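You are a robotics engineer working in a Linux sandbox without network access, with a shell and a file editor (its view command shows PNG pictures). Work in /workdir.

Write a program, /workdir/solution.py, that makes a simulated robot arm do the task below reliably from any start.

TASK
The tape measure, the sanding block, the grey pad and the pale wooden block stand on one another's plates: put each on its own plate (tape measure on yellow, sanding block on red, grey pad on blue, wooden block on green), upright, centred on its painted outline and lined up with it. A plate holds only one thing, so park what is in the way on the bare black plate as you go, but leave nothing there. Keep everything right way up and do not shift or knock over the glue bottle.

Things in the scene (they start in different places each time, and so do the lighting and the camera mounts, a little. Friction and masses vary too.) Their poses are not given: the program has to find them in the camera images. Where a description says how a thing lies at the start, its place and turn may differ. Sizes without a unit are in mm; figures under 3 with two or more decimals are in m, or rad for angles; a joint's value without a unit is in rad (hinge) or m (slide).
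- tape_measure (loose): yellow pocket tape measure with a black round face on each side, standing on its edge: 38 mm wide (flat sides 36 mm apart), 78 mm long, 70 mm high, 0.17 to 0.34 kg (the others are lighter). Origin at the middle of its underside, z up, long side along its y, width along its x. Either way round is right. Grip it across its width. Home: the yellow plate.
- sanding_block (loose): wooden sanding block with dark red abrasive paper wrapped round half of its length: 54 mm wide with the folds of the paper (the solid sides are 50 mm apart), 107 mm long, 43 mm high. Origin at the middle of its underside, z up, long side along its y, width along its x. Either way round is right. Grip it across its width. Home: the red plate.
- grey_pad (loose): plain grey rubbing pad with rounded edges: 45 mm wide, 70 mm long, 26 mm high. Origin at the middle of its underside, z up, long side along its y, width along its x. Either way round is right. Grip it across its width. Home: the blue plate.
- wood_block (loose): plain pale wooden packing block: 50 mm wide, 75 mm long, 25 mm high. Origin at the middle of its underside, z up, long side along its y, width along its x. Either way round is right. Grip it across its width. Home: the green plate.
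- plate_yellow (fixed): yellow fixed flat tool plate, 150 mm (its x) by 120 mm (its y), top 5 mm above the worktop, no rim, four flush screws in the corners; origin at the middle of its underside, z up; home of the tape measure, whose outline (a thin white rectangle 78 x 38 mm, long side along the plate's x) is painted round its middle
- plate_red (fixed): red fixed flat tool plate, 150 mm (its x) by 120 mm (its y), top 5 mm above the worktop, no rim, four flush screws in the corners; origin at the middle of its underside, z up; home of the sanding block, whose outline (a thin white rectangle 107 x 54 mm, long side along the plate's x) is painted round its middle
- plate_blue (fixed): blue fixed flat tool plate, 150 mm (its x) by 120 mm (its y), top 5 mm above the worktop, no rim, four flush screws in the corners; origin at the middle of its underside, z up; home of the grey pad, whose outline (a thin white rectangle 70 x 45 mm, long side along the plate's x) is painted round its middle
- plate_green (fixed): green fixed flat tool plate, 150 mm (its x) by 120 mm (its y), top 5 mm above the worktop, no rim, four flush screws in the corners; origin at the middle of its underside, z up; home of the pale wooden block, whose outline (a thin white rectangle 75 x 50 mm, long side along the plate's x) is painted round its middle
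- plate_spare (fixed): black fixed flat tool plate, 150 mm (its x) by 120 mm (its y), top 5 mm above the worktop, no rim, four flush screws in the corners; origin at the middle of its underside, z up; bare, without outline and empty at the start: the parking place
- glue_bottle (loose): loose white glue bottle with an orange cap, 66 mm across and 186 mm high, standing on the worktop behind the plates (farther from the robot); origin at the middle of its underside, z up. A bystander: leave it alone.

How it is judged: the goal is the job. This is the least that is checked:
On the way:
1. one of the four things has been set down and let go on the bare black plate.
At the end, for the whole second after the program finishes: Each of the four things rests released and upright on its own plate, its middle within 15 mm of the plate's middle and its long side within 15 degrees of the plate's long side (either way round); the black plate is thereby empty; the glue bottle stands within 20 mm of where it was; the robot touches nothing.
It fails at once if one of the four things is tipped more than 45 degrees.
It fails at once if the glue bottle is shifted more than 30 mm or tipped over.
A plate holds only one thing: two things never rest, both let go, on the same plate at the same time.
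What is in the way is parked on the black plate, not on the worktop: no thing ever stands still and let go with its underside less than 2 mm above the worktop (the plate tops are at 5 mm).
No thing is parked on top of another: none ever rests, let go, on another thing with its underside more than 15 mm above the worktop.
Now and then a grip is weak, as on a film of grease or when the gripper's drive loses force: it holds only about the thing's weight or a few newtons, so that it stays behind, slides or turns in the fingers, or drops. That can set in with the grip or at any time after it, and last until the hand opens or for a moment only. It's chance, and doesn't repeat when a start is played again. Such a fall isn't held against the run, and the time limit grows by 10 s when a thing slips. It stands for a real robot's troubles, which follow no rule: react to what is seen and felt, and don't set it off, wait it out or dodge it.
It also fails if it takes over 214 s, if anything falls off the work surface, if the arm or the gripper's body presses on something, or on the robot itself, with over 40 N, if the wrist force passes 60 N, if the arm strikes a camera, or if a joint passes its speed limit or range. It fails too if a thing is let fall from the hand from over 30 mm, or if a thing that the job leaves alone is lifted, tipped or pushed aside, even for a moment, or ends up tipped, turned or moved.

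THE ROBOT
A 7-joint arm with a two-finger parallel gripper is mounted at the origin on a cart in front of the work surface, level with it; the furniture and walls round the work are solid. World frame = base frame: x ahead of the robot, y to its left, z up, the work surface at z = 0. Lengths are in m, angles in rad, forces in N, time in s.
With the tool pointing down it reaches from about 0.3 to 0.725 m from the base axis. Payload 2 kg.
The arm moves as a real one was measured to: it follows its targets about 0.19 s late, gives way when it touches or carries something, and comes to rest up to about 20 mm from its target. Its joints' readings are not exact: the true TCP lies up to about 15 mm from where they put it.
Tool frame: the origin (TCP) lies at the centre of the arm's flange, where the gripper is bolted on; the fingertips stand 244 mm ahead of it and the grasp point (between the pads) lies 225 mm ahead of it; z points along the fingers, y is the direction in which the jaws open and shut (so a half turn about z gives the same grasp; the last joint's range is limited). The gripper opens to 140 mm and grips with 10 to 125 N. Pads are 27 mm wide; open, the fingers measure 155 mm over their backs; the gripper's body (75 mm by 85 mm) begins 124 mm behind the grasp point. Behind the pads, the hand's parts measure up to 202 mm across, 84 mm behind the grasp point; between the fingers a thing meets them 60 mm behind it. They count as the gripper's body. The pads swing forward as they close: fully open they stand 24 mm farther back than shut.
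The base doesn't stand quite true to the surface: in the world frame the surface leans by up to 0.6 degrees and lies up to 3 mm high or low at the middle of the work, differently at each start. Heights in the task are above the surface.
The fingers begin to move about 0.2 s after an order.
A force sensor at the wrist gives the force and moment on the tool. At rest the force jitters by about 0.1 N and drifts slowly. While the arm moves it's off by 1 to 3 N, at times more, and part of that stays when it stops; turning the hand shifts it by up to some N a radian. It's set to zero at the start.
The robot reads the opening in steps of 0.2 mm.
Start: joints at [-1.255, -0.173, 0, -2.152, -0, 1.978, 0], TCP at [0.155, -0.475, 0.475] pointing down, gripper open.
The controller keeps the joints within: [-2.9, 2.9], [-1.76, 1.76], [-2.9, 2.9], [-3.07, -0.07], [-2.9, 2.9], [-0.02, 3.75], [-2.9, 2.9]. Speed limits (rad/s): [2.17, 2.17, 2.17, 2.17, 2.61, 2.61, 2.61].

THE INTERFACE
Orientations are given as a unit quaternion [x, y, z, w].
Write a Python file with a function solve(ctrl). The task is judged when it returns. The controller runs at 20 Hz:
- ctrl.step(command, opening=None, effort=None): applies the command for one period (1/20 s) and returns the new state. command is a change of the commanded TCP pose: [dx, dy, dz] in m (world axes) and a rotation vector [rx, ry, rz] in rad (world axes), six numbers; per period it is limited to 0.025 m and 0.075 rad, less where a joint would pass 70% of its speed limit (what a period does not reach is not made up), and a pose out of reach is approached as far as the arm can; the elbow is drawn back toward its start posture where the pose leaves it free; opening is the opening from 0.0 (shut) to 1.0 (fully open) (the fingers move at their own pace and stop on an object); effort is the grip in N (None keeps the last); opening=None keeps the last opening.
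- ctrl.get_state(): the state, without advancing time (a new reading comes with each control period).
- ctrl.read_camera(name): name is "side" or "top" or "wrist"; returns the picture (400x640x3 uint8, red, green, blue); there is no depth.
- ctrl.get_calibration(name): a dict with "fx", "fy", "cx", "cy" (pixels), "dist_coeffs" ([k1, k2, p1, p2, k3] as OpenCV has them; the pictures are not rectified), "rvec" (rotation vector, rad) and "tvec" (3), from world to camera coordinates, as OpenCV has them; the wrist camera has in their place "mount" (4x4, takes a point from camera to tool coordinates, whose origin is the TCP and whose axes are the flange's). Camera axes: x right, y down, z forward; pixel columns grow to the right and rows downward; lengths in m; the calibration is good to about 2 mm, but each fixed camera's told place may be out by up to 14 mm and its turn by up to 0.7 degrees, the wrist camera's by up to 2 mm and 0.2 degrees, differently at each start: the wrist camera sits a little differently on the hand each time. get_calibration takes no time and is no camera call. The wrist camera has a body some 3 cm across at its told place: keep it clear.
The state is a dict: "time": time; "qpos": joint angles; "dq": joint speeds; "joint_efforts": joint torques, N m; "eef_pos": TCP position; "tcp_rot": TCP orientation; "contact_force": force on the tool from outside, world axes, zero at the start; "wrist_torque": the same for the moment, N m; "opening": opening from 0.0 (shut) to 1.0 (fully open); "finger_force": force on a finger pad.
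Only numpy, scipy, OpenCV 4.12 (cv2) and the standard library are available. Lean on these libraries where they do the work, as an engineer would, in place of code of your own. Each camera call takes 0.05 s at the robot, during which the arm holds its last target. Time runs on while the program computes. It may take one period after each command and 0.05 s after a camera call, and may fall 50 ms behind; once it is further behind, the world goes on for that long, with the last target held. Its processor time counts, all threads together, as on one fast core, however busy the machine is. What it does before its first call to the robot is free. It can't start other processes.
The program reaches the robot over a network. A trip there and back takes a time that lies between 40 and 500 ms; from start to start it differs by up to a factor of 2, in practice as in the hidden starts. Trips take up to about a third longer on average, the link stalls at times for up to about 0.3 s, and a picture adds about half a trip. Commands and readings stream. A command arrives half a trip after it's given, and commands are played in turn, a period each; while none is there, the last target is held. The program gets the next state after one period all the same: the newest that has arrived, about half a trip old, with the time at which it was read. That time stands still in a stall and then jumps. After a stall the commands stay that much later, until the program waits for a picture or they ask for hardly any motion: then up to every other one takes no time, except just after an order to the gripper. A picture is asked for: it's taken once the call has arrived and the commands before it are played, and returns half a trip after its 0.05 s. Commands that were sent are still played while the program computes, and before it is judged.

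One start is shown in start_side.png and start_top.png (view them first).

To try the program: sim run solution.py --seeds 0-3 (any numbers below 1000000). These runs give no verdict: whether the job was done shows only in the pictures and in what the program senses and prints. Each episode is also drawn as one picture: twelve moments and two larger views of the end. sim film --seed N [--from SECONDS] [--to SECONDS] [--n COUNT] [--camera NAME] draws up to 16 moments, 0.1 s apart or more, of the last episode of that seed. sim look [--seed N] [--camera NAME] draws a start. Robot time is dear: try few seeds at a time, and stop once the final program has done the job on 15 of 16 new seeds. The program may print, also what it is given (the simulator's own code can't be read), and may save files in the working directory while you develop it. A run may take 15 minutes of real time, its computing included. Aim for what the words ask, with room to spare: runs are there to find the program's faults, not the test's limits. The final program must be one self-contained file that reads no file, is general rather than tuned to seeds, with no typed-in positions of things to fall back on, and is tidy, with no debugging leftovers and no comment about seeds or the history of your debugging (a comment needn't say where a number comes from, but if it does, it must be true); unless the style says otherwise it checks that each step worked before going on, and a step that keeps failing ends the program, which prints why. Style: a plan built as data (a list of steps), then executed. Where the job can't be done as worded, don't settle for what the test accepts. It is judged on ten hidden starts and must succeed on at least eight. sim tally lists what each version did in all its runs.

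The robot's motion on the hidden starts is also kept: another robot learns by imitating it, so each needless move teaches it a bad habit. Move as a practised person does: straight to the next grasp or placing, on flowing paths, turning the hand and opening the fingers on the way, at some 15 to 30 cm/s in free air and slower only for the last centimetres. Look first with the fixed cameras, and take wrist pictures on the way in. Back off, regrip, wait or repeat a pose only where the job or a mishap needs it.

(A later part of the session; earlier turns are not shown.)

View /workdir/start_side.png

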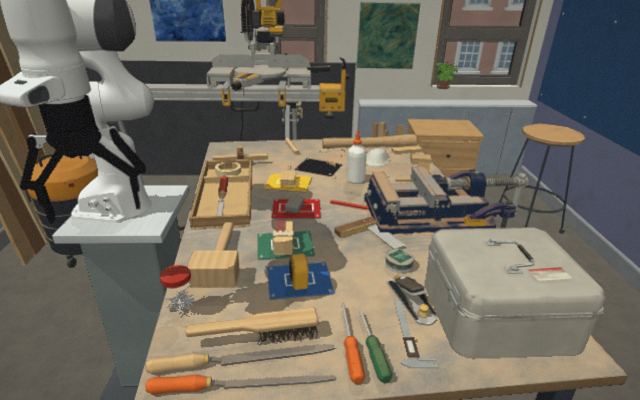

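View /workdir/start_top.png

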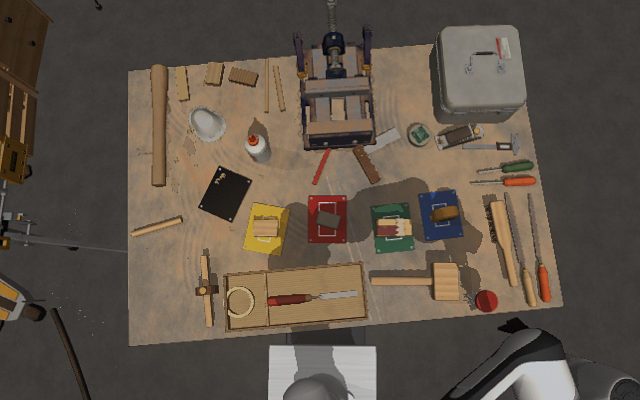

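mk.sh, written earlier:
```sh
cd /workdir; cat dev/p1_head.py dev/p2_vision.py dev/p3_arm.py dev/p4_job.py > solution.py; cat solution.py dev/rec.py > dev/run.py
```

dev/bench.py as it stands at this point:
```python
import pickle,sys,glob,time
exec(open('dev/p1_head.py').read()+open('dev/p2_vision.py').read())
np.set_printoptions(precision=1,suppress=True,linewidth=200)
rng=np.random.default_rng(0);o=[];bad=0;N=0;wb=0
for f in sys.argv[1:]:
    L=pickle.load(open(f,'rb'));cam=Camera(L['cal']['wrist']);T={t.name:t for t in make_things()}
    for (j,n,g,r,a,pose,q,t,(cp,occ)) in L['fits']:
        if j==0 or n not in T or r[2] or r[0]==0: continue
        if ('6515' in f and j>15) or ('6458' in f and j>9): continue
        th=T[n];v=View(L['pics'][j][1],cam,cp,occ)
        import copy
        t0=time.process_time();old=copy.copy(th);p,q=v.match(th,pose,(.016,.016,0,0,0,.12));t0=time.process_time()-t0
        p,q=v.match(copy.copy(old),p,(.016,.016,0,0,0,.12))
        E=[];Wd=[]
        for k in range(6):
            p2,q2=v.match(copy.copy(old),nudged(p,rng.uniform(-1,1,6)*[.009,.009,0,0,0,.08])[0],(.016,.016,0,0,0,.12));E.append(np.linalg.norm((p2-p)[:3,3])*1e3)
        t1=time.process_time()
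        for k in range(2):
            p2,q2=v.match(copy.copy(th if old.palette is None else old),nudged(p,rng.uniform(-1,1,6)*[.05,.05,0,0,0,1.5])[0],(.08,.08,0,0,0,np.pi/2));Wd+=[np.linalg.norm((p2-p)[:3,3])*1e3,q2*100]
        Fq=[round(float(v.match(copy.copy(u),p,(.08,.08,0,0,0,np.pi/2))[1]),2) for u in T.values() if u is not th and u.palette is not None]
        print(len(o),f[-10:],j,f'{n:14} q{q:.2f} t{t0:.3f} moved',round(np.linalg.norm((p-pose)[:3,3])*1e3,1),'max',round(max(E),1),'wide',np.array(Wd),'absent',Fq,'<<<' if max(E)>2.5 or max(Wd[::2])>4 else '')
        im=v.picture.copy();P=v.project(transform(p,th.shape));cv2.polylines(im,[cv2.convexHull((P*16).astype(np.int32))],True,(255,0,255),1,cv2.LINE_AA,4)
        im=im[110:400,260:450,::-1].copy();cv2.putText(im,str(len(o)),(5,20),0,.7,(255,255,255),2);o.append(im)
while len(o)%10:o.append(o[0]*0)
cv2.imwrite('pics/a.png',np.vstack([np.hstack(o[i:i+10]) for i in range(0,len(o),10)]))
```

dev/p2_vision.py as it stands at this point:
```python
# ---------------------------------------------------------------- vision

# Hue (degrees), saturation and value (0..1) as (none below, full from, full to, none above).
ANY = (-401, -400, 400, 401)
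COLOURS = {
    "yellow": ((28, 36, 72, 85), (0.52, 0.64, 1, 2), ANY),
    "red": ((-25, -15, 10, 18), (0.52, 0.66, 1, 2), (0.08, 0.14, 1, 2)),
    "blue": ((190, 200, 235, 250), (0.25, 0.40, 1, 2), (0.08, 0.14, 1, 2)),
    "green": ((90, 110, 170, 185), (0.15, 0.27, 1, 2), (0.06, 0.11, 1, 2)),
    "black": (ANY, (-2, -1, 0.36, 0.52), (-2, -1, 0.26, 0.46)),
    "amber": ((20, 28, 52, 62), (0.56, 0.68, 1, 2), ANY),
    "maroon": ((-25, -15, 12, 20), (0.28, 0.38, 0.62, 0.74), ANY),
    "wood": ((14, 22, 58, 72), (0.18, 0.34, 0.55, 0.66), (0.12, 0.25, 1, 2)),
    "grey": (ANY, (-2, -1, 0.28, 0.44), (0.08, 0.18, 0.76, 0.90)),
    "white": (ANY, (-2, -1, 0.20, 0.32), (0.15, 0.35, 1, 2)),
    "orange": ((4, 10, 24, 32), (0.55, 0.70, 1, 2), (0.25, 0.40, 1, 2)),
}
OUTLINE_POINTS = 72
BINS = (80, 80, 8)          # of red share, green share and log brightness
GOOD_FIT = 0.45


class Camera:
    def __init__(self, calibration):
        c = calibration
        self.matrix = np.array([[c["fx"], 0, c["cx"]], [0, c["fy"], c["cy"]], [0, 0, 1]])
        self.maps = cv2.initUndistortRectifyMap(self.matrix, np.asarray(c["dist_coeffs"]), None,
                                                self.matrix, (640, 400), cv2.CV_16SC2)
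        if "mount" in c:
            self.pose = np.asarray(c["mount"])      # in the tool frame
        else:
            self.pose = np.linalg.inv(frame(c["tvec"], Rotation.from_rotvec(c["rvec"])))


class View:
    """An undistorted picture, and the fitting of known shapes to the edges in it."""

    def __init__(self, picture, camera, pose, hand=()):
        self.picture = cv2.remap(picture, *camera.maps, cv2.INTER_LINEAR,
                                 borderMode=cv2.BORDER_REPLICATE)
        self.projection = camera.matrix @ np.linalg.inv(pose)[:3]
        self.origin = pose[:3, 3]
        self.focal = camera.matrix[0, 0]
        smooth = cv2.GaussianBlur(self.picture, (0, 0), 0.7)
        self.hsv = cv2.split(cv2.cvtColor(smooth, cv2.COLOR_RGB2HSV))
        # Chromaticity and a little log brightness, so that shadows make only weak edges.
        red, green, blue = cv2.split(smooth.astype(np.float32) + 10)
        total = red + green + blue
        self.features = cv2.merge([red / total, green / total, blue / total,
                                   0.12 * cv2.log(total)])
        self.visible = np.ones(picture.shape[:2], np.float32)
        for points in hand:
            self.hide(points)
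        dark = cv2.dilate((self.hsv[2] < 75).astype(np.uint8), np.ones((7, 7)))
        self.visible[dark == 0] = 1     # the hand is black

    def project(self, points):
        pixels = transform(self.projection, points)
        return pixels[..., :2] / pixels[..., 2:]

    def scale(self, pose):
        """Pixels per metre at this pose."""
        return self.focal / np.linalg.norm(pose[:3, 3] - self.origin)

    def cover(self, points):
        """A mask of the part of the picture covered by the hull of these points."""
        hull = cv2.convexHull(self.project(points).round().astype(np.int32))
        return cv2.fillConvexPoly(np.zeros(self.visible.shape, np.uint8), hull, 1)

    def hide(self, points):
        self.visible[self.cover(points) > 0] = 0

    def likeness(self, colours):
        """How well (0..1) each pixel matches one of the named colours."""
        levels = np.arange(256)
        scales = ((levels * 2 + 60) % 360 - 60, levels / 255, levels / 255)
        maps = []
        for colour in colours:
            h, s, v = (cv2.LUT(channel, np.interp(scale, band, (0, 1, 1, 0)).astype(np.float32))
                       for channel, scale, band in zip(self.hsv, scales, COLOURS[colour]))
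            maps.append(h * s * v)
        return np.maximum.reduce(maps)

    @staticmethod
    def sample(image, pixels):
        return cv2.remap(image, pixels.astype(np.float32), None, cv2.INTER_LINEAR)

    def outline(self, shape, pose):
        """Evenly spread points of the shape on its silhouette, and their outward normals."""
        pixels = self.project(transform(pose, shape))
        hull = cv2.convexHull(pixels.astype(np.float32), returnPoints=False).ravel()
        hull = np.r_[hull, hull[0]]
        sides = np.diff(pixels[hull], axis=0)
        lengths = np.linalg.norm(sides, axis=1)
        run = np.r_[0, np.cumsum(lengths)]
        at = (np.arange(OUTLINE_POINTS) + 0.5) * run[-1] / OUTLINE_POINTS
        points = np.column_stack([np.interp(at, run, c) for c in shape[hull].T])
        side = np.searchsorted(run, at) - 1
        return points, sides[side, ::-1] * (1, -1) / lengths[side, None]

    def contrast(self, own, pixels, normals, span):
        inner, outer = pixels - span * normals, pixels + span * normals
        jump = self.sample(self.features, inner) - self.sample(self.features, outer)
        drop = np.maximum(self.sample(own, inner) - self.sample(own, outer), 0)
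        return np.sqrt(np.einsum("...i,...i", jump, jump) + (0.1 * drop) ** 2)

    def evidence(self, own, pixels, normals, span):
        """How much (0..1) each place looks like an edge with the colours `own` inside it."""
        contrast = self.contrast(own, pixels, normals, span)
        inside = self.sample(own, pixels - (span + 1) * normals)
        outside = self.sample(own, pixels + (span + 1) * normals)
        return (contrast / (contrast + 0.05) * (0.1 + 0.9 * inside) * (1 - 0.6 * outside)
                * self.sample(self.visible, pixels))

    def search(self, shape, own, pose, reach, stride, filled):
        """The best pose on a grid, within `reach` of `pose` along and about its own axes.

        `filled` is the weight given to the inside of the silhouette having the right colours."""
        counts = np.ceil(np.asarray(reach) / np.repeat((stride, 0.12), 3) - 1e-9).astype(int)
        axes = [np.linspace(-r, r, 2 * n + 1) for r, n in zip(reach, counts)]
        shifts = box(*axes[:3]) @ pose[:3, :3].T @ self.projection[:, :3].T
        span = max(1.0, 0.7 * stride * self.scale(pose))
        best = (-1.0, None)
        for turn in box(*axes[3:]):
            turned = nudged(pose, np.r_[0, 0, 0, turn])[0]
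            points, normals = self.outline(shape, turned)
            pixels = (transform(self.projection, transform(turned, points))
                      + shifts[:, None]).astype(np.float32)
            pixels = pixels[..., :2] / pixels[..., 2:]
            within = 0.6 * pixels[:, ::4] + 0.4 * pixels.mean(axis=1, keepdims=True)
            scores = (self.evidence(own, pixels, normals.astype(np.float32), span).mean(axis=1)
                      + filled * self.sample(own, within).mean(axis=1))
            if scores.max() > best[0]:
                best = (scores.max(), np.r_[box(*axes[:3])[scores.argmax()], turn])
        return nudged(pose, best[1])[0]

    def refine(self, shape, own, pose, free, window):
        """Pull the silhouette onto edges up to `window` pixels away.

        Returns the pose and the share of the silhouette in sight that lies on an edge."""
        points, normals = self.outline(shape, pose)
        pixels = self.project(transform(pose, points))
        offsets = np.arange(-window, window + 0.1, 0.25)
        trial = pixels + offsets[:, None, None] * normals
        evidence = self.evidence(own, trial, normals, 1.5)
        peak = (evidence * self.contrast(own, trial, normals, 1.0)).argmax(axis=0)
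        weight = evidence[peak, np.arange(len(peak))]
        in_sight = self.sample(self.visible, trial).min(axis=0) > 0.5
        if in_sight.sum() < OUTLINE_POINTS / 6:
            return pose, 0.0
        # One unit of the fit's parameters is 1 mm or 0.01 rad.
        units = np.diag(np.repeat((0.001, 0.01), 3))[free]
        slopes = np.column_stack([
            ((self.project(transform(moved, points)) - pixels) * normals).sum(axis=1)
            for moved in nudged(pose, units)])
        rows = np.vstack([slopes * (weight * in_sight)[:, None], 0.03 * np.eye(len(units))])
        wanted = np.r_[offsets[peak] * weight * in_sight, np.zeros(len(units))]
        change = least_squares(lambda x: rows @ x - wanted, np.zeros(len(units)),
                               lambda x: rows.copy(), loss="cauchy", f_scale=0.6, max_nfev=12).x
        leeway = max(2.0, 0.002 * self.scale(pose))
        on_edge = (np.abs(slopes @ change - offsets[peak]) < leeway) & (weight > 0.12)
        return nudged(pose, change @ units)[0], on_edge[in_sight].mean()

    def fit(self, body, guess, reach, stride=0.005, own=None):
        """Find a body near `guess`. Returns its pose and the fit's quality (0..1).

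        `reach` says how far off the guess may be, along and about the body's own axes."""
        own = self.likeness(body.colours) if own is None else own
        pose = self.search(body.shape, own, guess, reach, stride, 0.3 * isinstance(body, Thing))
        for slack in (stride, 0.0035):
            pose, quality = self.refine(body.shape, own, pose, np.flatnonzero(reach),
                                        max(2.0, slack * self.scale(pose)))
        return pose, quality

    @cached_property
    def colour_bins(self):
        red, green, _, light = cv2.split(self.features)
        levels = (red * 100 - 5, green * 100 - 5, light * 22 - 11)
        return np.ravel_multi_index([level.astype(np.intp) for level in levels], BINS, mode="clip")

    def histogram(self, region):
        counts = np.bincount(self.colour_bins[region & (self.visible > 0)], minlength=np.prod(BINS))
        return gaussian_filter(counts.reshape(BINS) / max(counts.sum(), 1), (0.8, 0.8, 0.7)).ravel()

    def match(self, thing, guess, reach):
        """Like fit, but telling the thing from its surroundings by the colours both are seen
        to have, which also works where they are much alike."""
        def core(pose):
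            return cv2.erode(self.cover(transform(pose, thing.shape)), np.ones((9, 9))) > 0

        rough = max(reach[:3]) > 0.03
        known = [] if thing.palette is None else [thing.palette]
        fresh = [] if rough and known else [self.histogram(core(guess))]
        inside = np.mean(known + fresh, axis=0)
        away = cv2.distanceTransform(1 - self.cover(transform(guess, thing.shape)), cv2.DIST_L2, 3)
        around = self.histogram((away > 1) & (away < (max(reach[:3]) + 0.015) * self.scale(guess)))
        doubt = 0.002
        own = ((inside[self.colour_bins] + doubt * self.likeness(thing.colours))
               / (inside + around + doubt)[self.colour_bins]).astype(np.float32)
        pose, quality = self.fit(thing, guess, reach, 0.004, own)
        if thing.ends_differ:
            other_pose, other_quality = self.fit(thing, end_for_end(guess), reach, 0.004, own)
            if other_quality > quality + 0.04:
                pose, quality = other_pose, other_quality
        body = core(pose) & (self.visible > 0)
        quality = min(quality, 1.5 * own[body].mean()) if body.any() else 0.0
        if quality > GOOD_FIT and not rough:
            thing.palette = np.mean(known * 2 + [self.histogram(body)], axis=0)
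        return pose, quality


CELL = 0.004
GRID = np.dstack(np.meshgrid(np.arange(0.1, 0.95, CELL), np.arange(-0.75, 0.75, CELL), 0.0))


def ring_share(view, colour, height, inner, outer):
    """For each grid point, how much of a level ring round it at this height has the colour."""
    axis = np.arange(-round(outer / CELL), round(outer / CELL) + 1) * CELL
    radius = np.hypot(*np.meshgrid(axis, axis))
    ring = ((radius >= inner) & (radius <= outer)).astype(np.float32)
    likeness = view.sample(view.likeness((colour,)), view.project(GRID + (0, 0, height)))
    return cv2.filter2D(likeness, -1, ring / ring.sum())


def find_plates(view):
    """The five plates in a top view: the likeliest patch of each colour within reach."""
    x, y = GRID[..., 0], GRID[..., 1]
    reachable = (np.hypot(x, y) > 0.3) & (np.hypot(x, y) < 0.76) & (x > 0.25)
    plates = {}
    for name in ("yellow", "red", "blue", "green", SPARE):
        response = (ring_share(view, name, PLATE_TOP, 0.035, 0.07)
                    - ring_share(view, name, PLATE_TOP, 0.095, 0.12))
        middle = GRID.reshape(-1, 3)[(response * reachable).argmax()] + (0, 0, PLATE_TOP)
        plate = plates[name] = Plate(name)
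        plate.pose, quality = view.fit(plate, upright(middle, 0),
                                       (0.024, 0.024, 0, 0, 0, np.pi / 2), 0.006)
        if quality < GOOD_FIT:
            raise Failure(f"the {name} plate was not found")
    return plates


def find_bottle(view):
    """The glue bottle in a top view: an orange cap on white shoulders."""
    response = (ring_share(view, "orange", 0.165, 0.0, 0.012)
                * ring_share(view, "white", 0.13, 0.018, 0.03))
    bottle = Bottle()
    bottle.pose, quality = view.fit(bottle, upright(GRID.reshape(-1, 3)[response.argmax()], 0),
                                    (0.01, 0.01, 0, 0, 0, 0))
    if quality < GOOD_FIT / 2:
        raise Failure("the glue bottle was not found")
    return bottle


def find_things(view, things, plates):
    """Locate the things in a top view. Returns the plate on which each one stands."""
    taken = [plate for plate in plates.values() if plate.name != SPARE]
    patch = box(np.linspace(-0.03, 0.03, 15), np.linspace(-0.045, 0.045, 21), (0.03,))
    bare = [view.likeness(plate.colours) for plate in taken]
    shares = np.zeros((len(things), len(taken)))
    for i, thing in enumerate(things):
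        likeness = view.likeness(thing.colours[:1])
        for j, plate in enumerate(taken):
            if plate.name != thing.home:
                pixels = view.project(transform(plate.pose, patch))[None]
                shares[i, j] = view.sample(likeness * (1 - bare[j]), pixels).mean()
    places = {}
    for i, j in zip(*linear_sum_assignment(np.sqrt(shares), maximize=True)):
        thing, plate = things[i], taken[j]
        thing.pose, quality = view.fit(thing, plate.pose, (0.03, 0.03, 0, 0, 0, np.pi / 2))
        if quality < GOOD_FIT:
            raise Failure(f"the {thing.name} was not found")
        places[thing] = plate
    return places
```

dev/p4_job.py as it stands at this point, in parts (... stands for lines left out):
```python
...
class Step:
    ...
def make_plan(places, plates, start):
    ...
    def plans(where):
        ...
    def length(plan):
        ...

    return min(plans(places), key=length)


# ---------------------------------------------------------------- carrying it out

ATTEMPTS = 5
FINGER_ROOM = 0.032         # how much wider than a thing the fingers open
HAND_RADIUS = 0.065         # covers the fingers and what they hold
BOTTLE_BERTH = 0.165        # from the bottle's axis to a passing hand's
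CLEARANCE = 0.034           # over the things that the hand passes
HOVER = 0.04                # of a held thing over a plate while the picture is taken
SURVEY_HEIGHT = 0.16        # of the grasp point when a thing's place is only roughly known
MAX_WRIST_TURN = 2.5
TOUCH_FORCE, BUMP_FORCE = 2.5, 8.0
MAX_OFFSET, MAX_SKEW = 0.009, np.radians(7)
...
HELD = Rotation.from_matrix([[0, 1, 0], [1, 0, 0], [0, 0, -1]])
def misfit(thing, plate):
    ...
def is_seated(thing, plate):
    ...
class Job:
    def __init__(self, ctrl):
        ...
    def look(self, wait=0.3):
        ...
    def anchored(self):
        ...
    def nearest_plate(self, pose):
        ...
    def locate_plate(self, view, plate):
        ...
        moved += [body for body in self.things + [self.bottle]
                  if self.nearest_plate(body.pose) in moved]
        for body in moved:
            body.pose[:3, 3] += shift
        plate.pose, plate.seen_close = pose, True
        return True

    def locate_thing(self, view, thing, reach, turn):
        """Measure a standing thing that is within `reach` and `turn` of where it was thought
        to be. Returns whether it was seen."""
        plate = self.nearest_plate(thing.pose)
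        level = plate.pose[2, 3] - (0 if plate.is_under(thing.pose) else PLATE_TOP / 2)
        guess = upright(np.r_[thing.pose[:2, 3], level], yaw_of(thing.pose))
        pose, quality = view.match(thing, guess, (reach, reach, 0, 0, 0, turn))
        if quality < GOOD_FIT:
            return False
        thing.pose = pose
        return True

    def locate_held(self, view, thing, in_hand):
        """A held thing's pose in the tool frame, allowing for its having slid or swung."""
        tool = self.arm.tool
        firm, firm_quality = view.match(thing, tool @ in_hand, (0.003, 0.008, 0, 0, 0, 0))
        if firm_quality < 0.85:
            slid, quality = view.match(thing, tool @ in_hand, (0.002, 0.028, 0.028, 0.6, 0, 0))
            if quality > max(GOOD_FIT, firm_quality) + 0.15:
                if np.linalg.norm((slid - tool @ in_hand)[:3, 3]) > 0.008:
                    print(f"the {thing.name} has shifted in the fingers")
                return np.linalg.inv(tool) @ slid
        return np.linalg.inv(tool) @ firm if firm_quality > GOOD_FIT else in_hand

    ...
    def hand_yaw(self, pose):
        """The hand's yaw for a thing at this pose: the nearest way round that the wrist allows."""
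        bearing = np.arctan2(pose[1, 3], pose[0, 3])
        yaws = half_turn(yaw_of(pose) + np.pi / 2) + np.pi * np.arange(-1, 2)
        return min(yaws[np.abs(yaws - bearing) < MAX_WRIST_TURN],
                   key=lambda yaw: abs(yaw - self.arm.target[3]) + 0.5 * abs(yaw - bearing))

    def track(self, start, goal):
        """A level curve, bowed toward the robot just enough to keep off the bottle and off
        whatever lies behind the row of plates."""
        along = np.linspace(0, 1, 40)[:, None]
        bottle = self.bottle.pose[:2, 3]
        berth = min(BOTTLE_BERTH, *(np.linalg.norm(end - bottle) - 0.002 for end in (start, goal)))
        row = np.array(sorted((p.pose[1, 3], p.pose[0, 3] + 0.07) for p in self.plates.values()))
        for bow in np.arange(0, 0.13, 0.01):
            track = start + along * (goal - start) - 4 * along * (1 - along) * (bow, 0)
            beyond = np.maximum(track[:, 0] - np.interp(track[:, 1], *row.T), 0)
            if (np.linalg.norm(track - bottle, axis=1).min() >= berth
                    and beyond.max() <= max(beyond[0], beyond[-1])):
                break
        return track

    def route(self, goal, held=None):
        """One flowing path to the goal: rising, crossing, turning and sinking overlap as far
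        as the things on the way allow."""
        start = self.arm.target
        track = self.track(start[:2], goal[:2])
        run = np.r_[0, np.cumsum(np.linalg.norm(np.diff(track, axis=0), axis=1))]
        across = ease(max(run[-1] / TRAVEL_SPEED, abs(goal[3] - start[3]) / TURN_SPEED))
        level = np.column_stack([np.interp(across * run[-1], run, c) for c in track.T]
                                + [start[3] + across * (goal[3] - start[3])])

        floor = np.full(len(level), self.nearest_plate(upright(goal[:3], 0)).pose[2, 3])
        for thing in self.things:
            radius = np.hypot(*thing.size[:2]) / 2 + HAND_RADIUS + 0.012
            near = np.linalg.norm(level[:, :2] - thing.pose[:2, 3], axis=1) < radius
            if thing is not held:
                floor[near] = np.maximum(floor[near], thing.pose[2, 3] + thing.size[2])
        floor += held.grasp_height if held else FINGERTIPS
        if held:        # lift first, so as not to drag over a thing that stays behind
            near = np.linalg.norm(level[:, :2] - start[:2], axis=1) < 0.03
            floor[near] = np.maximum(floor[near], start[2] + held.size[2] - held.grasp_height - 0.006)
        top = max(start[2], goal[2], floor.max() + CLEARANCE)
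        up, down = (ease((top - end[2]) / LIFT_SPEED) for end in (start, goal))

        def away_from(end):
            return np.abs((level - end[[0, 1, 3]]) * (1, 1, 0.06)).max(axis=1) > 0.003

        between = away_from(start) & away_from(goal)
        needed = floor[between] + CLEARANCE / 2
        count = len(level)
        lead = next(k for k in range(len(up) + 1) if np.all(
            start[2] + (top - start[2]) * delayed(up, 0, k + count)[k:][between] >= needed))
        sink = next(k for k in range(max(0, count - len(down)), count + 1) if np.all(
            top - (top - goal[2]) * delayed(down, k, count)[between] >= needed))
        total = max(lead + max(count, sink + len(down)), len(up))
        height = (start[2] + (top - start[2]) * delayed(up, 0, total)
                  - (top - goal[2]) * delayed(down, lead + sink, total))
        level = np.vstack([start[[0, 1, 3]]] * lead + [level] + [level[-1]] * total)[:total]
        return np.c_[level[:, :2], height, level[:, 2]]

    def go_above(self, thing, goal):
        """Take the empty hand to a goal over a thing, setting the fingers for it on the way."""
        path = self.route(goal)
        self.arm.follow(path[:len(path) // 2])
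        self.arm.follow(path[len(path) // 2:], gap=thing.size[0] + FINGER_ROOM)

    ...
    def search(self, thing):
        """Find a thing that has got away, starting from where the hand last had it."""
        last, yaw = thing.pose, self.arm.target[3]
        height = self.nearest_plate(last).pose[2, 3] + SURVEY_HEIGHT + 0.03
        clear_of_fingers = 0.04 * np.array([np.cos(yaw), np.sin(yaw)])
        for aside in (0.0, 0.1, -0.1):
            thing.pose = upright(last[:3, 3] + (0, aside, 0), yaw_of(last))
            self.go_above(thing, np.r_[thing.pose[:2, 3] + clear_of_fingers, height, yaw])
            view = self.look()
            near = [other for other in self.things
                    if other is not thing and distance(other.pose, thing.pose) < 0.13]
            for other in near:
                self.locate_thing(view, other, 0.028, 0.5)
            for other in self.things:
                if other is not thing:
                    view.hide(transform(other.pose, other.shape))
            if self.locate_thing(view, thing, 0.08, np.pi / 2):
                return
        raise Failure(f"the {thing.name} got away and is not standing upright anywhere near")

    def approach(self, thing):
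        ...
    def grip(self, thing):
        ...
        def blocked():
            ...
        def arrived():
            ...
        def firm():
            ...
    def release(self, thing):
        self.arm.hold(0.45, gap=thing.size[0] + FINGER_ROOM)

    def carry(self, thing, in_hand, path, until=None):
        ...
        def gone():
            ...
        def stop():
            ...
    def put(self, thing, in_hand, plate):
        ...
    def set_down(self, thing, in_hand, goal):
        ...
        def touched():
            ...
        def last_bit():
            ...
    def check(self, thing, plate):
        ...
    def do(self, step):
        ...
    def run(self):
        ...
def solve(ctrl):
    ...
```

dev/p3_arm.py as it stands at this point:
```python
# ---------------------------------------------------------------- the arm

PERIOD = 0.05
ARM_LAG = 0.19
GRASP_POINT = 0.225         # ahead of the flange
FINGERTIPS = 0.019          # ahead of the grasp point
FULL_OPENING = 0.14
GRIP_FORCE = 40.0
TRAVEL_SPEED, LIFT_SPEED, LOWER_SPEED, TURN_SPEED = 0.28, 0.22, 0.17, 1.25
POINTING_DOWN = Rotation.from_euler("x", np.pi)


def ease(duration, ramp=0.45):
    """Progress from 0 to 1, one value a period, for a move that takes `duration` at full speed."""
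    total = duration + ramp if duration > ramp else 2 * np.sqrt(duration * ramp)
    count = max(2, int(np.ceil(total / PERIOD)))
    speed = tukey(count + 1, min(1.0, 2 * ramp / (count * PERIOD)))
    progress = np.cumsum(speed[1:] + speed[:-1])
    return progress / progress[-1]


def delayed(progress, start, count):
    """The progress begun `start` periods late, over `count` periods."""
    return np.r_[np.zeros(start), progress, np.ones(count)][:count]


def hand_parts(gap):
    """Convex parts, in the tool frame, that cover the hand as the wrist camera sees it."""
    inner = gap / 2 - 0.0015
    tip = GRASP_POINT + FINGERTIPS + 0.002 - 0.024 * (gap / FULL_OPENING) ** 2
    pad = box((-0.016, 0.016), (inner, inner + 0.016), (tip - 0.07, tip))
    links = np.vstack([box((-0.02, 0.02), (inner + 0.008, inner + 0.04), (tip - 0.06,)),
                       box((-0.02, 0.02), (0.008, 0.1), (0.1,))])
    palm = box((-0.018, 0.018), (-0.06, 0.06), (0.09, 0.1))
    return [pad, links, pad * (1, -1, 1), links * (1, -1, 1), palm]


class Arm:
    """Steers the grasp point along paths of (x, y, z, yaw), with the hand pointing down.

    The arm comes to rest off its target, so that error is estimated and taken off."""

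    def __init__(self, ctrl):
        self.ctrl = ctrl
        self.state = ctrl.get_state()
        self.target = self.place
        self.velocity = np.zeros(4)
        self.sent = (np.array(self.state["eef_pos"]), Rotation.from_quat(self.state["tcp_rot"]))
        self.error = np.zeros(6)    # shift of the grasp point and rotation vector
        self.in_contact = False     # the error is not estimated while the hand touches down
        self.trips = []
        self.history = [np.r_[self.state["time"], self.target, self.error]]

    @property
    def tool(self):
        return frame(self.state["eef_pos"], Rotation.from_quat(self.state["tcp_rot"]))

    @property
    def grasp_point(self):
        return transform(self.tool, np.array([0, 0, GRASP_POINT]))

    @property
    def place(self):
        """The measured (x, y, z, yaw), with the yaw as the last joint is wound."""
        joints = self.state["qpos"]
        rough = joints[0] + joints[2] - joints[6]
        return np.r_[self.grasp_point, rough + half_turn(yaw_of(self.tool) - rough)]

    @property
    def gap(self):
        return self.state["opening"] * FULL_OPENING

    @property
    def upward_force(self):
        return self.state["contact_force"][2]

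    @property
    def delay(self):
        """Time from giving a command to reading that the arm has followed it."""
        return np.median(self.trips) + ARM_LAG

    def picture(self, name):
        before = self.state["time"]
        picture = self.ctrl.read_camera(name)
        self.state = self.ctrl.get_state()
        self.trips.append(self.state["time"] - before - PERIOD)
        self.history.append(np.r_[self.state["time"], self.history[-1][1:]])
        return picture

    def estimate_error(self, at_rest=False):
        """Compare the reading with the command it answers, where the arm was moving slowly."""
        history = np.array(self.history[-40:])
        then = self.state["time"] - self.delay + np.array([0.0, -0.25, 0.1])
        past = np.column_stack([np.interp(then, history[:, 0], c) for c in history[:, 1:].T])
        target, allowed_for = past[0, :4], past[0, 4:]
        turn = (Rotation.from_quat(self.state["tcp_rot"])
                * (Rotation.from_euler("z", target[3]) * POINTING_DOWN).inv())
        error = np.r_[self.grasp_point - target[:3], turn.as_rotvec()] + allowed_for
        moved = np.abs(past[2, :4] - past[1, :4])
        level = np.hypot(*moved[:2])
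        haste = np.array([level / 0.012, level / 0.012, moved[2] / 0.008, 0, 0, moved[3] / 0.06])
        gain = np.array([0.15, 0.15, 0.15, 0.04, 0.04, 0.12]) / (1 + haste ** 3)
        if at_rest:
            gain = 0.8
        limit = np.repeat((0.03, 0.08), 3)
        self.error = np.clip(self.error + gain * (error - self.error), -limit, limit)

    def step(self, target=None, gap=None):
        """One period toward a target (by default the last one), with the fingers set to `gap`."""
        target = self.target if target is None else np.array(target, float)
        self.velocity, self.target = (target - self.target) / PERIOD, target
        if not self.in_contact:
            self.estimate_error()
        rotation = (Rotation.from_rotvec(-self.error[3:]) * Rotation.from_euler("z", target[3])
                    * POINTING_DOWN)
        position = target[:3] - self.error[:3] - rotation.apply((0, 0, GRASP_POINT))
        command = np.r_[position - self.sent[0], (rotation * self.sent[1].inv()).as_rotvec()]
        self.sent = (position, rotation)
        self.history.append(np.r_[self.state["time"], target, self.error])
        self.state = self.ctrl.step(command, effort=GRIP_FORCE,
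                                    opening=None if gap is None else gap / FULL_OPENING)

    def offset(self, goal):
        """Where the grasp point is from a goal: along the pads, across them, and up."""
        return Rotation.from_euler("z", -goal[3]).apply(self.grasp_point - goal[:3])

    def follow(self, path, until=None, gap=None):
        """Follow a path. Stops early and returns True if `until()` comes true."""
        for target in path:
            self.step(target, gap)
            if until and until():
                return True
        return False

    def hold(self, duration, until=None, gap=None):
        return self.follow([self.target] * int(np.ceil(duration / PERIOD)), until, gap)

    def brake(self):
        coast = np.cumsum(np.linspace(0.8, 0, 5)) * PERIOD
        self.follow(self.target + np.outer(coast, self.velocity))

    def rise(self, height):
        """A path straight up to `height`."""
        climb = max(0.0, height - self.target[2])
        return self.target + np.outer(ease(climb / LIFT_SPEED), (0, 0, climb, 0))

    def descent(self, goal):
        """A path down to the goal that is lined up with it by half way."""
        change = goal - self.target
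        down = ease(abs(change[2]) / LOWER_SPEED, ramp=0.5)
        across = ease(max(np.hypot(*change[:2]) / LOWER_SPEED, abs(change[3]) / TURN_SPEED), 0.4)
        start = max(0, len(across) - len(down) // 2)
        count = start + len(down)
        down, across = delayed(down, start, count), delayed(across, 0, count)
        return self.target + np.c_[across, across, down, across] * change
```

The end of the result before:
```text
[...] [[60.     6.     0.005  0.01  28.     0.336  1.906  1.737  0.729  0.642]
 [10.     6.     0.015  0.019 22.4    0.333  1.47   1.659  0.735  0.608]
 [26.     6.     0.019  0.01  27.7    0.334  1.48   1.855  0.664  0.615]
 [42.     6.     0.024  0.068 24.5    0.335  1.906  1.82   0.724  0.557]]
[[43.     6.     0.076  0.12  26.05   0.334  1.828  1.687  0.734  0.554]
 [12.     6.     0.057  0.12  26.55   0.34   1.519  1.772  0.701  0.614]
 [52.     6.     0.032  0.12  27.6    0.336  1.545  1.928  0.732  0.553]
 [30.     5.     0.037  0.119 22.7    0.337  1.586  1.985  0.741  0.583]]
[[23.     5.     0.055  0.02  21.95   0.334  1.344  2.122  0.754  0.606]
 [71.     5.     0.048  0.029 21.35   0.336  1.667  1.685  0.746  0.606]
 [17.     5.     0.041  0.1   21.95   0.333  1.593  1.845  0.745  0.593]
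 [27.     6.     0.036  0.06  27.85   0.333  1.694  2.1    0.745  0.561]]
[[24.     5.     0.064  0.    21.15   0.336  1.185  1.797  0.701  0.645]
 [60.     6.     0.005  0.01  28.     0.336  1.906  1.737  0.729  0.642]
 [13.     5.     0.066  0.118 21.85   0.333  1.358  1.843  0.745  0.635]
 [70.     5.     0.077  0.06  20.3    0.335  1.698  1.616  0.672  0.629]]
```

```bash
cd /workdir; python3 - <<'E'
s=open('dev/p2_vision.py').read()
a=s.index("    def match(");b=s.index("CELL =")
s=s[:a]+'''    def core(self, thing, pose):
        """A mask of the pixels in sight that lie well inside a thing's silhouette."""
        inside = cv2.erode(self.cover(transform(pose, thing.shape)), np.ones((9, 9)))
        return (inside > 0) & (self.visible > 0)

    def stand_out(self, thing, palette, guess, reach):
        """How much (0..1) each pixel belongs to the palette rather than to the surroundings."""
        away = cv2.distanceTransform(1 - self.cover(transform(guess, thing.shape)), cv2.DIST_L2, 3)
        around = self.histogram((away > 1) & (away < (max(reach[:3]) + 0.015) * self.scale(guess)))
        doubt = 0.002
        return ((palette[self.colour_bins] + doubt * self.likeness(thing.colours))
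                / (palette + around + doubt)[self.colour_bins]).astype(np.float32)

    def match(self, thing, guess, reach):
        """Like fit for a good guess, but telling the thing from its surroundings by the colours
        both are seen to have, which also works where they are much alike."""
        palette = self.histogram(self.core(thing, guess))
        if thing.palette is not None:
            palette = (palette + thing.palette) / 2
        own = self.stand_out(thing, palette, guess, reach)
        pose, quality = self.fit(thing, guess, reach, 0.004, own)
        if thing.ends_differ:
            other_pose, other_quality = self.fit(thing, end_for_end(guess), reach, 0.004, own)
            if other_quality > quality + 0.04:
                pose, quality = other_pose, other_quality
        return pose, min(quality, 1.5 * self.filling(own, thing, pose))

    def filling(self, own, thing, pose):
        core = self.core(thing, pose)
        return own[core].mean() if core.any() else 0.0

    def seek(self, thing, guess, radius):
        """Find a thing standing any way round within `radius` of the guess, by the colours it
        was seen to have or by those it is known to have. Returns its pose and the quality."""
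        reach = (radius, radius, 0, 0, 0, np.pi / 2)
        maps = [self.likeness(thing.colours)]
        if thing.palette is not None:
            maps.append(self.stand_out(thing, thing.palette, guess, reach))
        found = []
        for own in maps:
            rough, _ = self.fit(thing, guess, reach, 0.004, own)
            pose, quality = self.match(thing, rough, (0.008, 0.008, 0, 0, 0, 0.06))
            found.append((pose, min(quality, 1.5 * self.filling(np.max(maps, axis=0), thing, pose))))
        return max(found, key=lambda result: result[1])

    def learn(self, thing):
        """Add the colours that a thing shows here to its palette."""
        seen = self.histogram(self.core(thing, thing.pose))
        thing.palette = seen if thing.palette is None else (2 * thing.palette + seen) / 3


'''+s[b:]
s=s.replace("GOOD_FIT = 0.45","GOOD_FIT, SURE_FIT = 0.45, 0.6")
open('dev/p2_vision.py','w').write(s)

s=open('dev/p4_job.py').read()
a=s.index("    def locate_thing(");b=s.index("    def locate_held")
s=s[:a]+'''    def stood_at(self, pose):
        """The upright pose on a plate or the worktop under this pose."""
        plate = self.nearest_plate(pose)
        level = plate.pose[2, 3] - (0 if plate.is_under(pose) else PLATE_TOP / 2)
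        return upright(np.r_[pose[:2, 3], level], yaw_of(pose))

    def locate_thing(self, view, thing, reach, turn):
        """Measure a standing thing that is within `reach` and `turn` of where it was thought
        to be. Returns whether it was seen."""
        pose, quality = view.match(thing, self.stood_at(thing.pose), (reach, reach, 0, 0, 0, turn))
        if quality < GOOD_FIT:
            return False
        thing.pose = pose
        view.learn(thing)
        return True

'''+s[b:]
s=s.replace('''            if self.locate_thing(view, thing, 0.08, np.pi / 2):
                return
''','''            pose, quality = view.seek(thing, self.stood_at(thing.pose), 0.08)
            if quality > SURE_FIT:
                thing.pose = self.stood_at(pose)
                return
''')
a=s.index("    def track(");b=s.index("    def route(")
s=s[:a]+'''    def open_gap(self, thing):
        """How wide to open the fingers round a thing: less where the bottle is close."""
        cramped = distance(thing.pose, self.bottle.pose) < BOTTLE_BERTH
        return thing.size[0] + (0.022 if cramped else 0.032)

    def track(self, start, goal):
        """A level curve, bowed toward the robot just enough to keep off the bottle."""
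        along = np.linspace(0, 1, 40)[:, None]
        bottle = self.bottle.pose[:2, 3]
        berth = min(BOTTLE_BERTH, *(np.linalg.norm(end - bottle) - 0.003 for end in (start, goal)))
        for bow in np.arange(0, 0.13, 0.005):
            track = start + along * (goal - start) - 4 * along * (1 - along) * (bow, 0)
            if np.linalg.norm(track - bottle, axis=1).min() >= berth:
                break
        return track

'''+s[b:]
s=s.replace("thing.size[0] + FINGER_ROOM","self.open_gap(thing)").replace("FINGER_ROOM = 0.032         # how much wider than a thing the fingers open\n","").replace("BOTTLE_BERTH = 0.165 ","BOTTLE_BERTH = 0.155 ")
open('dev/p4_job.py','w').write(s)
s=open('dev/p3_arm.py').read()
s=s.replace("0.28, 0.22, 0.17, 1.25","0.27, 0.20, 0.17, 1.25")
open('dev/p3_arm.py','w').write(s)
s=open('dev/bench.py').read()
s=s.replace("p2,q2=v.match(copy.copy(th if old.palette is None else old),nudged(p,rng.uniform(-1,1,6)*[.05,.05,0,0,0,1.5])[0],(.08,.08,0,0,0,np.pi/2))","p2,q2=v.seek(old,nudged(p,rng.uniform(-1,1,6)*[.05,.05,0,0,0,1.5])[0],.08)").replace("v.match(copy.copy(u),p,(.08,.08,0,0,0,np.pi/2))","v2.seek(u,p,.08)").replace("        Fq=","        th.pose=p;v.learn(th);v2=copy.copy(v);v2.visible=v.visible.copy();v2.hide(transform(p,th.shape))\n        Fq=").replace("r[0]==0:","r[0]<.01:")
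open('dev/bench.py','w').write(s)
E
sh dev/mk.sh; OMP_NUM_THREADS=1 python3 dev/t_route.py & OMP_NUM_THREADS=1 python3 dev/bench.py dev/data/r*.pkl | cut -c1-140; wait
```

```text
seed n bottlegap bow T vmax q7 turn radius xmid
[ 1.     5.     0.005  0.    20.15   0.319  1.185  1.527  0.627  0.522]
[72.     6.     0.112  0.124 32.3    0.326  2.338  2.122  0.754  0.674]
[[60.     6.     0.005  0.    28.85   0.321  1.906  1.737  0.729  0.642]
 [10.     6.     0.015  0.    23.1    0.323  1.47   1.659  0.735  0.626]
 [26.     6.     0.019  0.    28.4    0.323  1.48   1.855  0.664  0.619]
 [42.     6.     0.02   0.054 25.15   0.324  1.906  1.82   0.724  0.557]]
[[30.     5.     0.026  0.124 23.3    0.321  1.586  1.985  0.741  0.582]
 [52.     6.     0.027  0.12  27.95   0.323  1.545  1.928  0.732  0.573]
 [54.     6.     0.024  0.114 28.05   0.322  1.601  1.735  0.726  0.556]
 [41.     6.     0.028  0.09  27.3    0.324  1.971  1.711  0.712  0.577]]
[[23.     5.     0.056  0.01  22.5    0.323  1.344  2.122  0.754  0.606]
 [71.     5.     0.035  0.01  21.9    0.32   1.667  1.685  0.746  0.62 ]
 [17.     5.     0.026  0.04  22.35   0.323  1.593  1.845  0.745  0.623]
 [27.     6.     0.027  0.045 28.85   0.321  1.694  2.1    0.745  0.567]]
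[[13.     5.     0.062  0.005 21.65   0.323  1.358  1.843  0.745  0.674]
 [24.     5.     0.064  0.    21.85   0.323  1.185  1.797  0.701  0.645]
 [65.     6.     0.061  0.    23.8    0.321  1.366  1.627  0.684  0.643]
 [60.     6.     0.005  0.    28.85   0.321  1.906  1.737  0.729  0.642]]
0 0516_9.pkl 1 tape measure   q0.99 t0.033 moved 2.5 max 0.1 wide [ 0.  94.2  0.  94.2] absent [] 
1 0516_9.pkl 3 tape measure   q1.00 t0.034 moved 2.6 max 0.1 wide [  0. 100.   0. 100.] absent [] 
2 0516_9.pkl 4 grey pad       q0.99 t0.018 moved 0.0 max 0.1 wide [ 0. 53.  0. 53.] absent [0.0] 
3 0516_9.pkl 6 grey pad       q0.83 t0.025 moved 3.5 max 3.4 wide [ 0.2 84.7  0.2 84.7] absent [0.49] <<<
4 0516_9.pkl 7 sanding block  q0.76 t0.020 moved 0.0 max 0.3 wide [ 0.  77.1  0.  74.3] absent [0.32, 0.83] 
5 0516_9.pkl 9 sanding block  q0.63 t0.023 moved 0.0 max 0.1 wide [ 1.1 62.9  1.  59.7] absent [0.0, 0.38] 
6 0516_9.pkl 10 wooden block   q0.99 t0.020 moved 0.0 max 0.0 wide [ 0.  98.6  0.  98.6] absent [0.65, 0.34, 0.36] 
7 0516_9.pkl 12 wooden block   q1.00 t0.020 moved 0.0 max 0.0 wide [  0. 100.   0. 100.] absent [0.0, 0.25, 0.67] 
8 0516_9.pkl 13 tape measure   q0.93 t0.030 moved 2.1 max 0.1 wide [ 0.  94.4  0.  94.4] absent [0.37, 0.65, 0.47] 
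9 0516_9.pkl 15 tape measure   q0.74 t0.024 moved 2.7 max 0.2 wide [ 0.  73.9  0.  73.9] absent [0.46, 0.19, 0.31] 
10 0578_9.pkl 1 tape measure   q1.00 t0.027 moved 2.4 max 0.1 wide [  0. 100.   0. 100.] absent [] 
11 0578_9.pkl 3 tape measure   q0.93 t0.031 moved 2.5 max 0.1 wide [ 0.  92.6  0.  92.6] absent [] 
12 0578_9.pkl 4 grey pad       q1.00 t0.020 moved 0.0 max 0.0 wide [  0. 100.   0. 100.] absent [0.56] 
13 0578_9.pkl 6 grey pad       q0.73 t0.020 moved 0.0 max 2.4 wide [ 0.  72.9  0.  72.9] absent [0.02] 
14 0578_9.pkl 7 tape measure   q0.94 t0.030 moved 2.3 max 0.0 wide [ 0.  95.8  0.  94.4] absent [0.65] 
15 0578_9.pkl 9 tape measure   q0.84 t0.031 moved 2.8 max 0.2 wide [ 0.1 85.7  0.  84.3] absent [0.48] 
16 0578_9.pkl 10 sanding block  q0.94 t0.020 moved 0.1 max 0.4 wide [ 0.  94.4  0.  94.4] absent [0.82, 0.49] 
17 0578_9.pkl 12 sanding block  q0.88 t0.016 moved 0.1 max 0.6 wide [ 0.5 89.8  0.5 89.8] absent [0.73, 0.61] 
18 0578_9.pkl 13 wooden block   q1.00 t0.019 moved 0.0 max 0.1 wide [  0. 100.   0. 100.] absent [0.0, 0.26, 0.36] 
19 0578_9.pkl 15 wooden block   q1.00 t0.017 moved 0.0 max 0.1 wide [  0. 100.   0. 100.] absent [0.44, 0.01, 0.48] 
20 0578_9.pkl 16 sanding block  q0.86 t0.019 moved 0.0 max 0.2 wide [ 0.1 86.2  0.1 86.2] absent [0.29, 0.71, 0.31] 
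21 0578_9.pkl 18 sanding block  q0.73 t0.020 moved 0.0 max 1.0 wide [ 0.8 74.2  0.8 74.2] absent [0.0, 0.34, 0.36] 
22 0589_9.pkl 1 wooden block   q1.00 t0.019 moved 0.1 max 0.2 wide [  0. 100.   0. 100.] absent [] 
23 0589_9.pkl 3 wooden block   q1.00 t0.018 moved 0.0 max 0.1 wide [  0. 100.   0. 100.] absent [] 
24 0589_9.pkl 4 tape measure   q1.00 t0.026 moved 2.4 max 0.0 wide [  0. 100.   0. 100.] absent [0.34] 
25 0589_9.pkl 6 tape measure   q0.83 t0.028 moved 2.8 max 0.9 wide [ 0.  84.1  1.  87.9] absent [0.3] 
26 0589_9.pkl 7 wooden block   q1.00 t0.017 moved 0.0 max 0.0 wide [  0. 100.   0. 100.] absent [0.62] 
27 0589_9.pkl 9 wooden block   q1.00 t0.018 moved 0.0 max 0.1 wide [  0.1 100.    0.  100. ] absent [0.38] 
28 0589_9.pkl 10 grey pad       q1.00 t0.017 moved 0.0 max 0.1 wide [  0. 100.   0. 100.] absent [0.0, 0.36] 
29 0589_9.pkl 12 grey pad       q0.93 t0.020 moved 0.2 max 0.6 wide [ 0.4 92.7  1.  96.4] absent [0.61, 0.28] 
30 0589_9.pkl 13 sanding block  q0.78 t0.019 moved 0.0 max 1.8 wide [ 1.8 75.4  1.8 75.4] absent [0.0, 0.16, 0.42] 
31 0589_9.pkl 15 sanding block  q0.87 t0.022 moved 0.5 max 1.3 wide [ 1.3 79.   1.3 83.9] absent [0.0, 0.36, 0.26] 
32 0589_9.pkl 16 grey pad       q0.97 t0.020 moved 0.2 max 0.6 wide [  0.1 100.    0.1 100. ] absent [0.64, 0.44, 0.4] 
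33 0589_9.pkl 18 grey pad       q1.00 t0.024 moved 0.0 max 0.1 wide [  0. 100.   0. 100.] absent [0.0, 0.36, 0.29] 
34 0731_9.pkl 1 grey pad       q0.99 t0.019 moved 0.0 max 0.0 wide [ 0.1 98.6  0.  98.6] absent [] 
35 0731_9.pkl 3 grey pad       q1.00 t0.019 moved 0.1 max 0.4 wide [  0. 100.   0. 100.] absent [] 
36 0731_9.pkl 4 sanding block  q0.94 t0.018 moved 0.0 max 0.1 wide [ 0.  94.4  0.1 94.4] absent [0.28] 
37 0731_9.pkl 5 sanding block  q0.88 t0.019 moved 0.2 max 0.1 wide [ 0.  87.5  0.  87.5] absent [0.42] 
38 0731_9.pkl 6 sanding block  q0.90 t0.020 moved 0.0 max 0.2 wide [ 0.  90.3  0.  90.3] absent [0.29] 
39 0731_9.pkl 8 sanding block  q0.67 t0.022 moved 0.0 max 1.6 wide [ 1.6 69.4  1.7 69.4] absent [0.36] 
40 0731_9.pkl 9 grey pad       q1.00 t0.021 moved 0.1 max 0.3 wide [  0.1 100.    0.1 100. ] absent [0.42] 
41 0731_9.pkl 11 grey pad       q1.00 t0.019 moved 0.3 max 0.4 wide [  0. 100.   0. 100.] absent [0.48] 
42 0731_9.pkl 12 tape measure   q0.93 t0.026 moved 1.9 max 0.1 wide [ 0.  90.3  0.  90.3] absent [0.45, 0.46] 
43 0731_9.pkl 14 tape measure   q0.93 t0.031 moved 2.0 max 0.2 wide [ 0.  91.7  0.  91.7] absent [0.27, 0.74] 
44 0731_9.pkl 15 wooden block   q0.98 t0.016 moved 0.0 max 0.1 wide [ 0.  98.3  0.  98.3] absent [0.59, 0.42, 0.32] 
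45 0731_9.pkl 17 wooden block   q1.00 t0.018 moved 0.1 max 0.3 wide [  0.2 100.    0.2 100. ] absent [0.19, 0.08, 0.37] 
46 0731_9.pkl 18 tape measure   q1.00 t0.024 moved 1.9 max 0.2 wide [  0. 100.   0. 100.] absent [0.4, 0.7, 0.53] 
47 0731_9.pkl 20 tape measure   q0.93 t0.027 moved 5.7 max 0.4 wide [ 0.  93.1  0.1 94.4] absent [0.46, 0.38, 0.47]
```

```bash
cd /workdir; python3 - <<'E'
s=open('dev/p2_vision.py').read()
s=s.replace('''        """A mask of the pixels in sight that lie well inside a thing's silhouette."""
        inside = cv2.erode(self.cover(transform(pose, thing.shape)), np.ones((9, 9)))
        return (inside > 0) & (self.visible > 0)
''','''        """A mask of the pixels that lie well inside a thing's silhouette."""
        return cv2.erode(self.cover(transform(pose, thing.shape)), np.ones((9, 9))) > 0
''')
s=s.replace('''        core = self.core(thing, pose)
        return own[core].mean() if core.any() else 0.0''','''        """The most that a fit is worth, going by how much of its inside has the right colours."""
        core = self.core(thing, pose)
        return 1.6 * (own[core] * self.visible[core]).mean() if core.any() else 0.0''').replace("1.5 * self.filling","self.filling").replace("GOOD_FIT, SURE_FIT = 0.45, 0.6","GOOD_FIT, SURE_FIT = 0.45, 0.52")
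open('dev/p2_vision.py','w').write(s)
s=open('dev/p4_job.py').read()
s=s.replace('''        for bow in np.arange(0, 0.13, 0.005):
            track = start + along * (goal - start) - 4 * along * (1 - along) * (bow, 0)
''','''        chord = goal - start
        abreast = start + chord * np.clip((bottle - start) @ chord / (chord @ chord + 1e-9), 0.1, 0.9)
        for bow in np.arange(0, 0.25, 0.01):
            track = ((1 - along) ** 2 * start + 2 * along * (1 - along) * (abreast - (bow, 0))
                     + along ** 2 * goal)
''')
open('dev/p4_job.py','w').write(s)
E
sh dev/mk.sh; OMP_NUM_THREADS=1 python3 dev/t_route.py | head -12
cat > dev/inject.py <<'E'

_rec=solve
def solve(ctrl):
    import random
    S=dict(n=None,k=0,done=set())
    class W:
        def __getattr__(s,a): return getattr(ctrl,a)
        def step(s,c,opening=None,effort=None):
            if S['n'] is not None:
                S['n']+=1
                if S['n']==1: opening=0.7
                if S['n']==9: opening=0.0
            st=dict(ctrl.step(c,opening=opening,effort=effort))
            if S['n'] is not None:
                if st['opening']>.41: S['k']=1
                if S['k']: st['opening']=0.0
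                if S['n']>24: S['n']=None;S['k']=0
            return st
    carry=Job.carry
    def c2(self,thing,in_hand,path,until=None):
        if until is None and thing.name not in S['done']:
            S['done'].add(thing.name);at=int(len(path)*random.uniform(.1,.5));print('inject',thing.name,at,len(path))
            def g(path=path):
                for i,p in enumerate(path):
                    if i==at:S['n']=0
                    yield p
            path=g()
        return carry(self,thing,in_hand,path,until)
    Job.carry=c2
    try:_rec(W())
    finally: Job.carry=carry
E
cat dev/run.py dev/inject.py > dev/run_inj.py; mv dev/data/r* dev/old/; sim run dev/run_inj.py --seeds 7,8,9;  sim run dev/run.py --seeds 60,23
```

```text
seed n bottlegap bow T vmax q7 turn radius xmid
[ 1.     5.     0.005  0.    20.15   0.319  1.185  1.527  0.627  0.522]
[72.     6.     0.112  0.07  32.3    0.326  2.338  2.122  0.754  0.673]
[[60.     6.     0.005  0.    28.85   0.321  1.906  1.737  0.729  0.642]
 [10.     6.     0.015  0.    23.1    0.323  1.47   1.659  0.735  0.626]
 [26.     6.     0.019  0.    28.4    0.323  1.48   1.855  0.664  0.619]
 [42.     6.     0.021  0.044 25.1    0.324  1.906  1.82   0.724  0.557]]
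[[41.     6.     0.028  0.07  27.3    0.324  1.971  1.711  0.712  0.577]
 [52.     6.     0.027  0.07  27.65   0.322  1.545  1.928  0.732  0.579]
 [30.     5.     0.026  0.07  23.15   0.321  1.586  1.985  0.741  0.587]
 [54.     6.     0.028  0.064 27.8    0.321  1.601  1.735  0.726  0.556]]
[[23.     5.     0.056  0.01  22.5    0.323  1.344  2.122  0.754  0.606]
seed 7: ran (100.8 s, 5.04 s of it while the program computed)
  peaks (forces smoothed over 0.04 s; joint_speed as a share of its limit): {'wrist_N': 8.19, 'joint_speed': 0.63}
  printed:
    5.2 inject sanding block 21 61
    6.9 the sanding block slipped out of the fingers
    20.9 the sanding block stands on the black plate, 6.5 mm and 0.7 degrees off
    25.2 inject wooden block 14 50
    26.5 the wooden block slipped out of the fingers
    37.3 the wooden block stands on the green plate, 5.4 mm and 0.3 degrees off
    47.0 the sanding block stands on the red plate, 2.2 mm and 0.2 degrees off
    51.4 inject tape measure 19 48
    53.0 the tape measure slipped out of the fingers
    65.0 the tape measure stands on the black plate, 2.0 mm and 0.7 degrees off
    69.2 inject grey pad 13 58
    70.5 the grey pad slipped out of the fingers
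    81.0 the grey pad stands on the blue plate, 4.2 mm and 0.9 degrees off
    90.1 the tape measure stands on the yellow plate, 7.9 mm and 0.2 degrees off
    98.2 the sanding block stands on the red plate, 3.0 mm and 0.2 degrees off
    99.4 done: all four things are on their own plates
    /workdir/dev/data/r2209564_9.pkl
seed 8: ran (49.33 s, 4.45 s of it while the program computed)
  peaks (forces smoothed over 0.04 s; joint_speed as a share of its limit): {'wrist_N': 11.77, 'joint_speed': 0.58}
  printed:
    5.1 inject wooden block 26 59
    7.0 the wooden block slipped out of the fingers
    17.6 the wooden block stands on the black plate, 6.0 mm and 0.3 degrees off
    23.0 inject tape measure 14 48
    24.4 the tape measure slipped out of the fingers
    30.9 the fingers met something on the way down to the tape measure
    36.1 the fingers met something on the way down to the tape measure
    41.6 the fingers met something on the way down to the tape measure
    47.9 the fingers met something on the way down to the tape measure
    47.9 giving up: 5 tries did not get the tape measure onto the yellow plate
    /workdir/dev/data/r2208988_9.pkl
seed 9: ran (81.15 s, 5.1 s of it while the program computed)
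  peaks (forces smoothed over 0.04 s; joint_speed as a share of its limit): {'wrist_N': 15.81, 'joint_speed': 0.58}
  printed:
    5.0 inject tape measure 13 40
    6.4 the tape measure slipped out of the fingers
    22.2 the tape measure stands on the black plate, 0.7 mm and 3.1 degrees off
    27.3 inject wooden block 12 46
    28.5 the wooden block slipped out of the fingers
    37.9 the wooden block stands on the green plate, 5.2 mm and 1.0 degrees off
    42.1 inject sanding block 12 42
    43.4 the sanding block slipped out of the fingers
    52.8 the sanding block stands on the red plate, 3.2 mm and 0.2 degrees off
    57.0 inject grey pad 11 49
    58.4 the grey pad slipped out of the fingers
    68.2 the grey pad stands on the blue plate, 0.9 mm and 0.8 degrees off
    78.6 the tape measure stands on the yellow plate, 7.7 mm and 1.2 degrees off
    79.7 done: all four things are on their own plates
    /workdir/dev/data/r2209353_9.pkl
seed 7 drawn, picture: /workdir/pics/film_12_7.png
seed 8 drawn, picture: /workdir/pics/film_12_8.png
seed 9 drawn, picture: /workdir/pics/film_12_9.png
3 run
seed 60: ran (71.46 s, 1.78 s of it while the program computed)
  peaks (forces smoothed over 0.04 s; joint_speed as a share of its limit): {'wrist_N': 9.53, 'joint_speed': 0.56}
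  printed:
    10.0 the tape measure stands on the black plate, 4.3 mm and 1.2 degrees off
    17.2 the grey pad slipped out of the fingers
    28.8 the grey pad stands on the blue plate, 1.9 mm and 0.0 degrees off
    39.3 the tape measure stands on the yellow plate, 4.2 mm and 0.6 degrees off
    49.8 the sanding block stands on the black plate, 7.0 mm and 0.8 degrees off
    58.8 the wooden block stands on the green plate, 4.6 mm and 0.5 degrees off
    68.8 the sanding block stands on the red plate, 1.5 mm and 1.3 degrees off
    70.0 done: all four things are on their own plates
    /workdir/dev/data/r2210662_9.pkl
seed 23: ran (59.03 s, 1.59 s of it while the program computed)
  peaks (forces smoothed over 0.04 s; joint_speed as a share of its limit): {'wrist_N': 8.5, 'joint_speed': 0.58}
  printed:
    11.1 the tape measure stands on the black plate, 5.4 mm and 1.2 degrees off
    16.9 the grey pad slipped out of the fingers
    27.4 the grey pad stands on the blue plate, 4.8 mm and 0.1 degrees off
    36.6 the sanding block stands on the red plate, 6.0 mm and 0.0 degrees off
    46.1 the wooden block stands on the green plate, 1.4 mm and 0.3 degrees off
    56.4 the tape measure stands on the yellow plate, 2.6 mm and 2.3 degrees off
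    57.6 done: all four things are on their own plates
    /workdir/dev/data/r2210394_9.pkl
seed 23 drawn, picture: /workdir/pics/film_14_23.png
seed 60 drawn, picture: /workdir/pics/film_14_60.png
2 run
```

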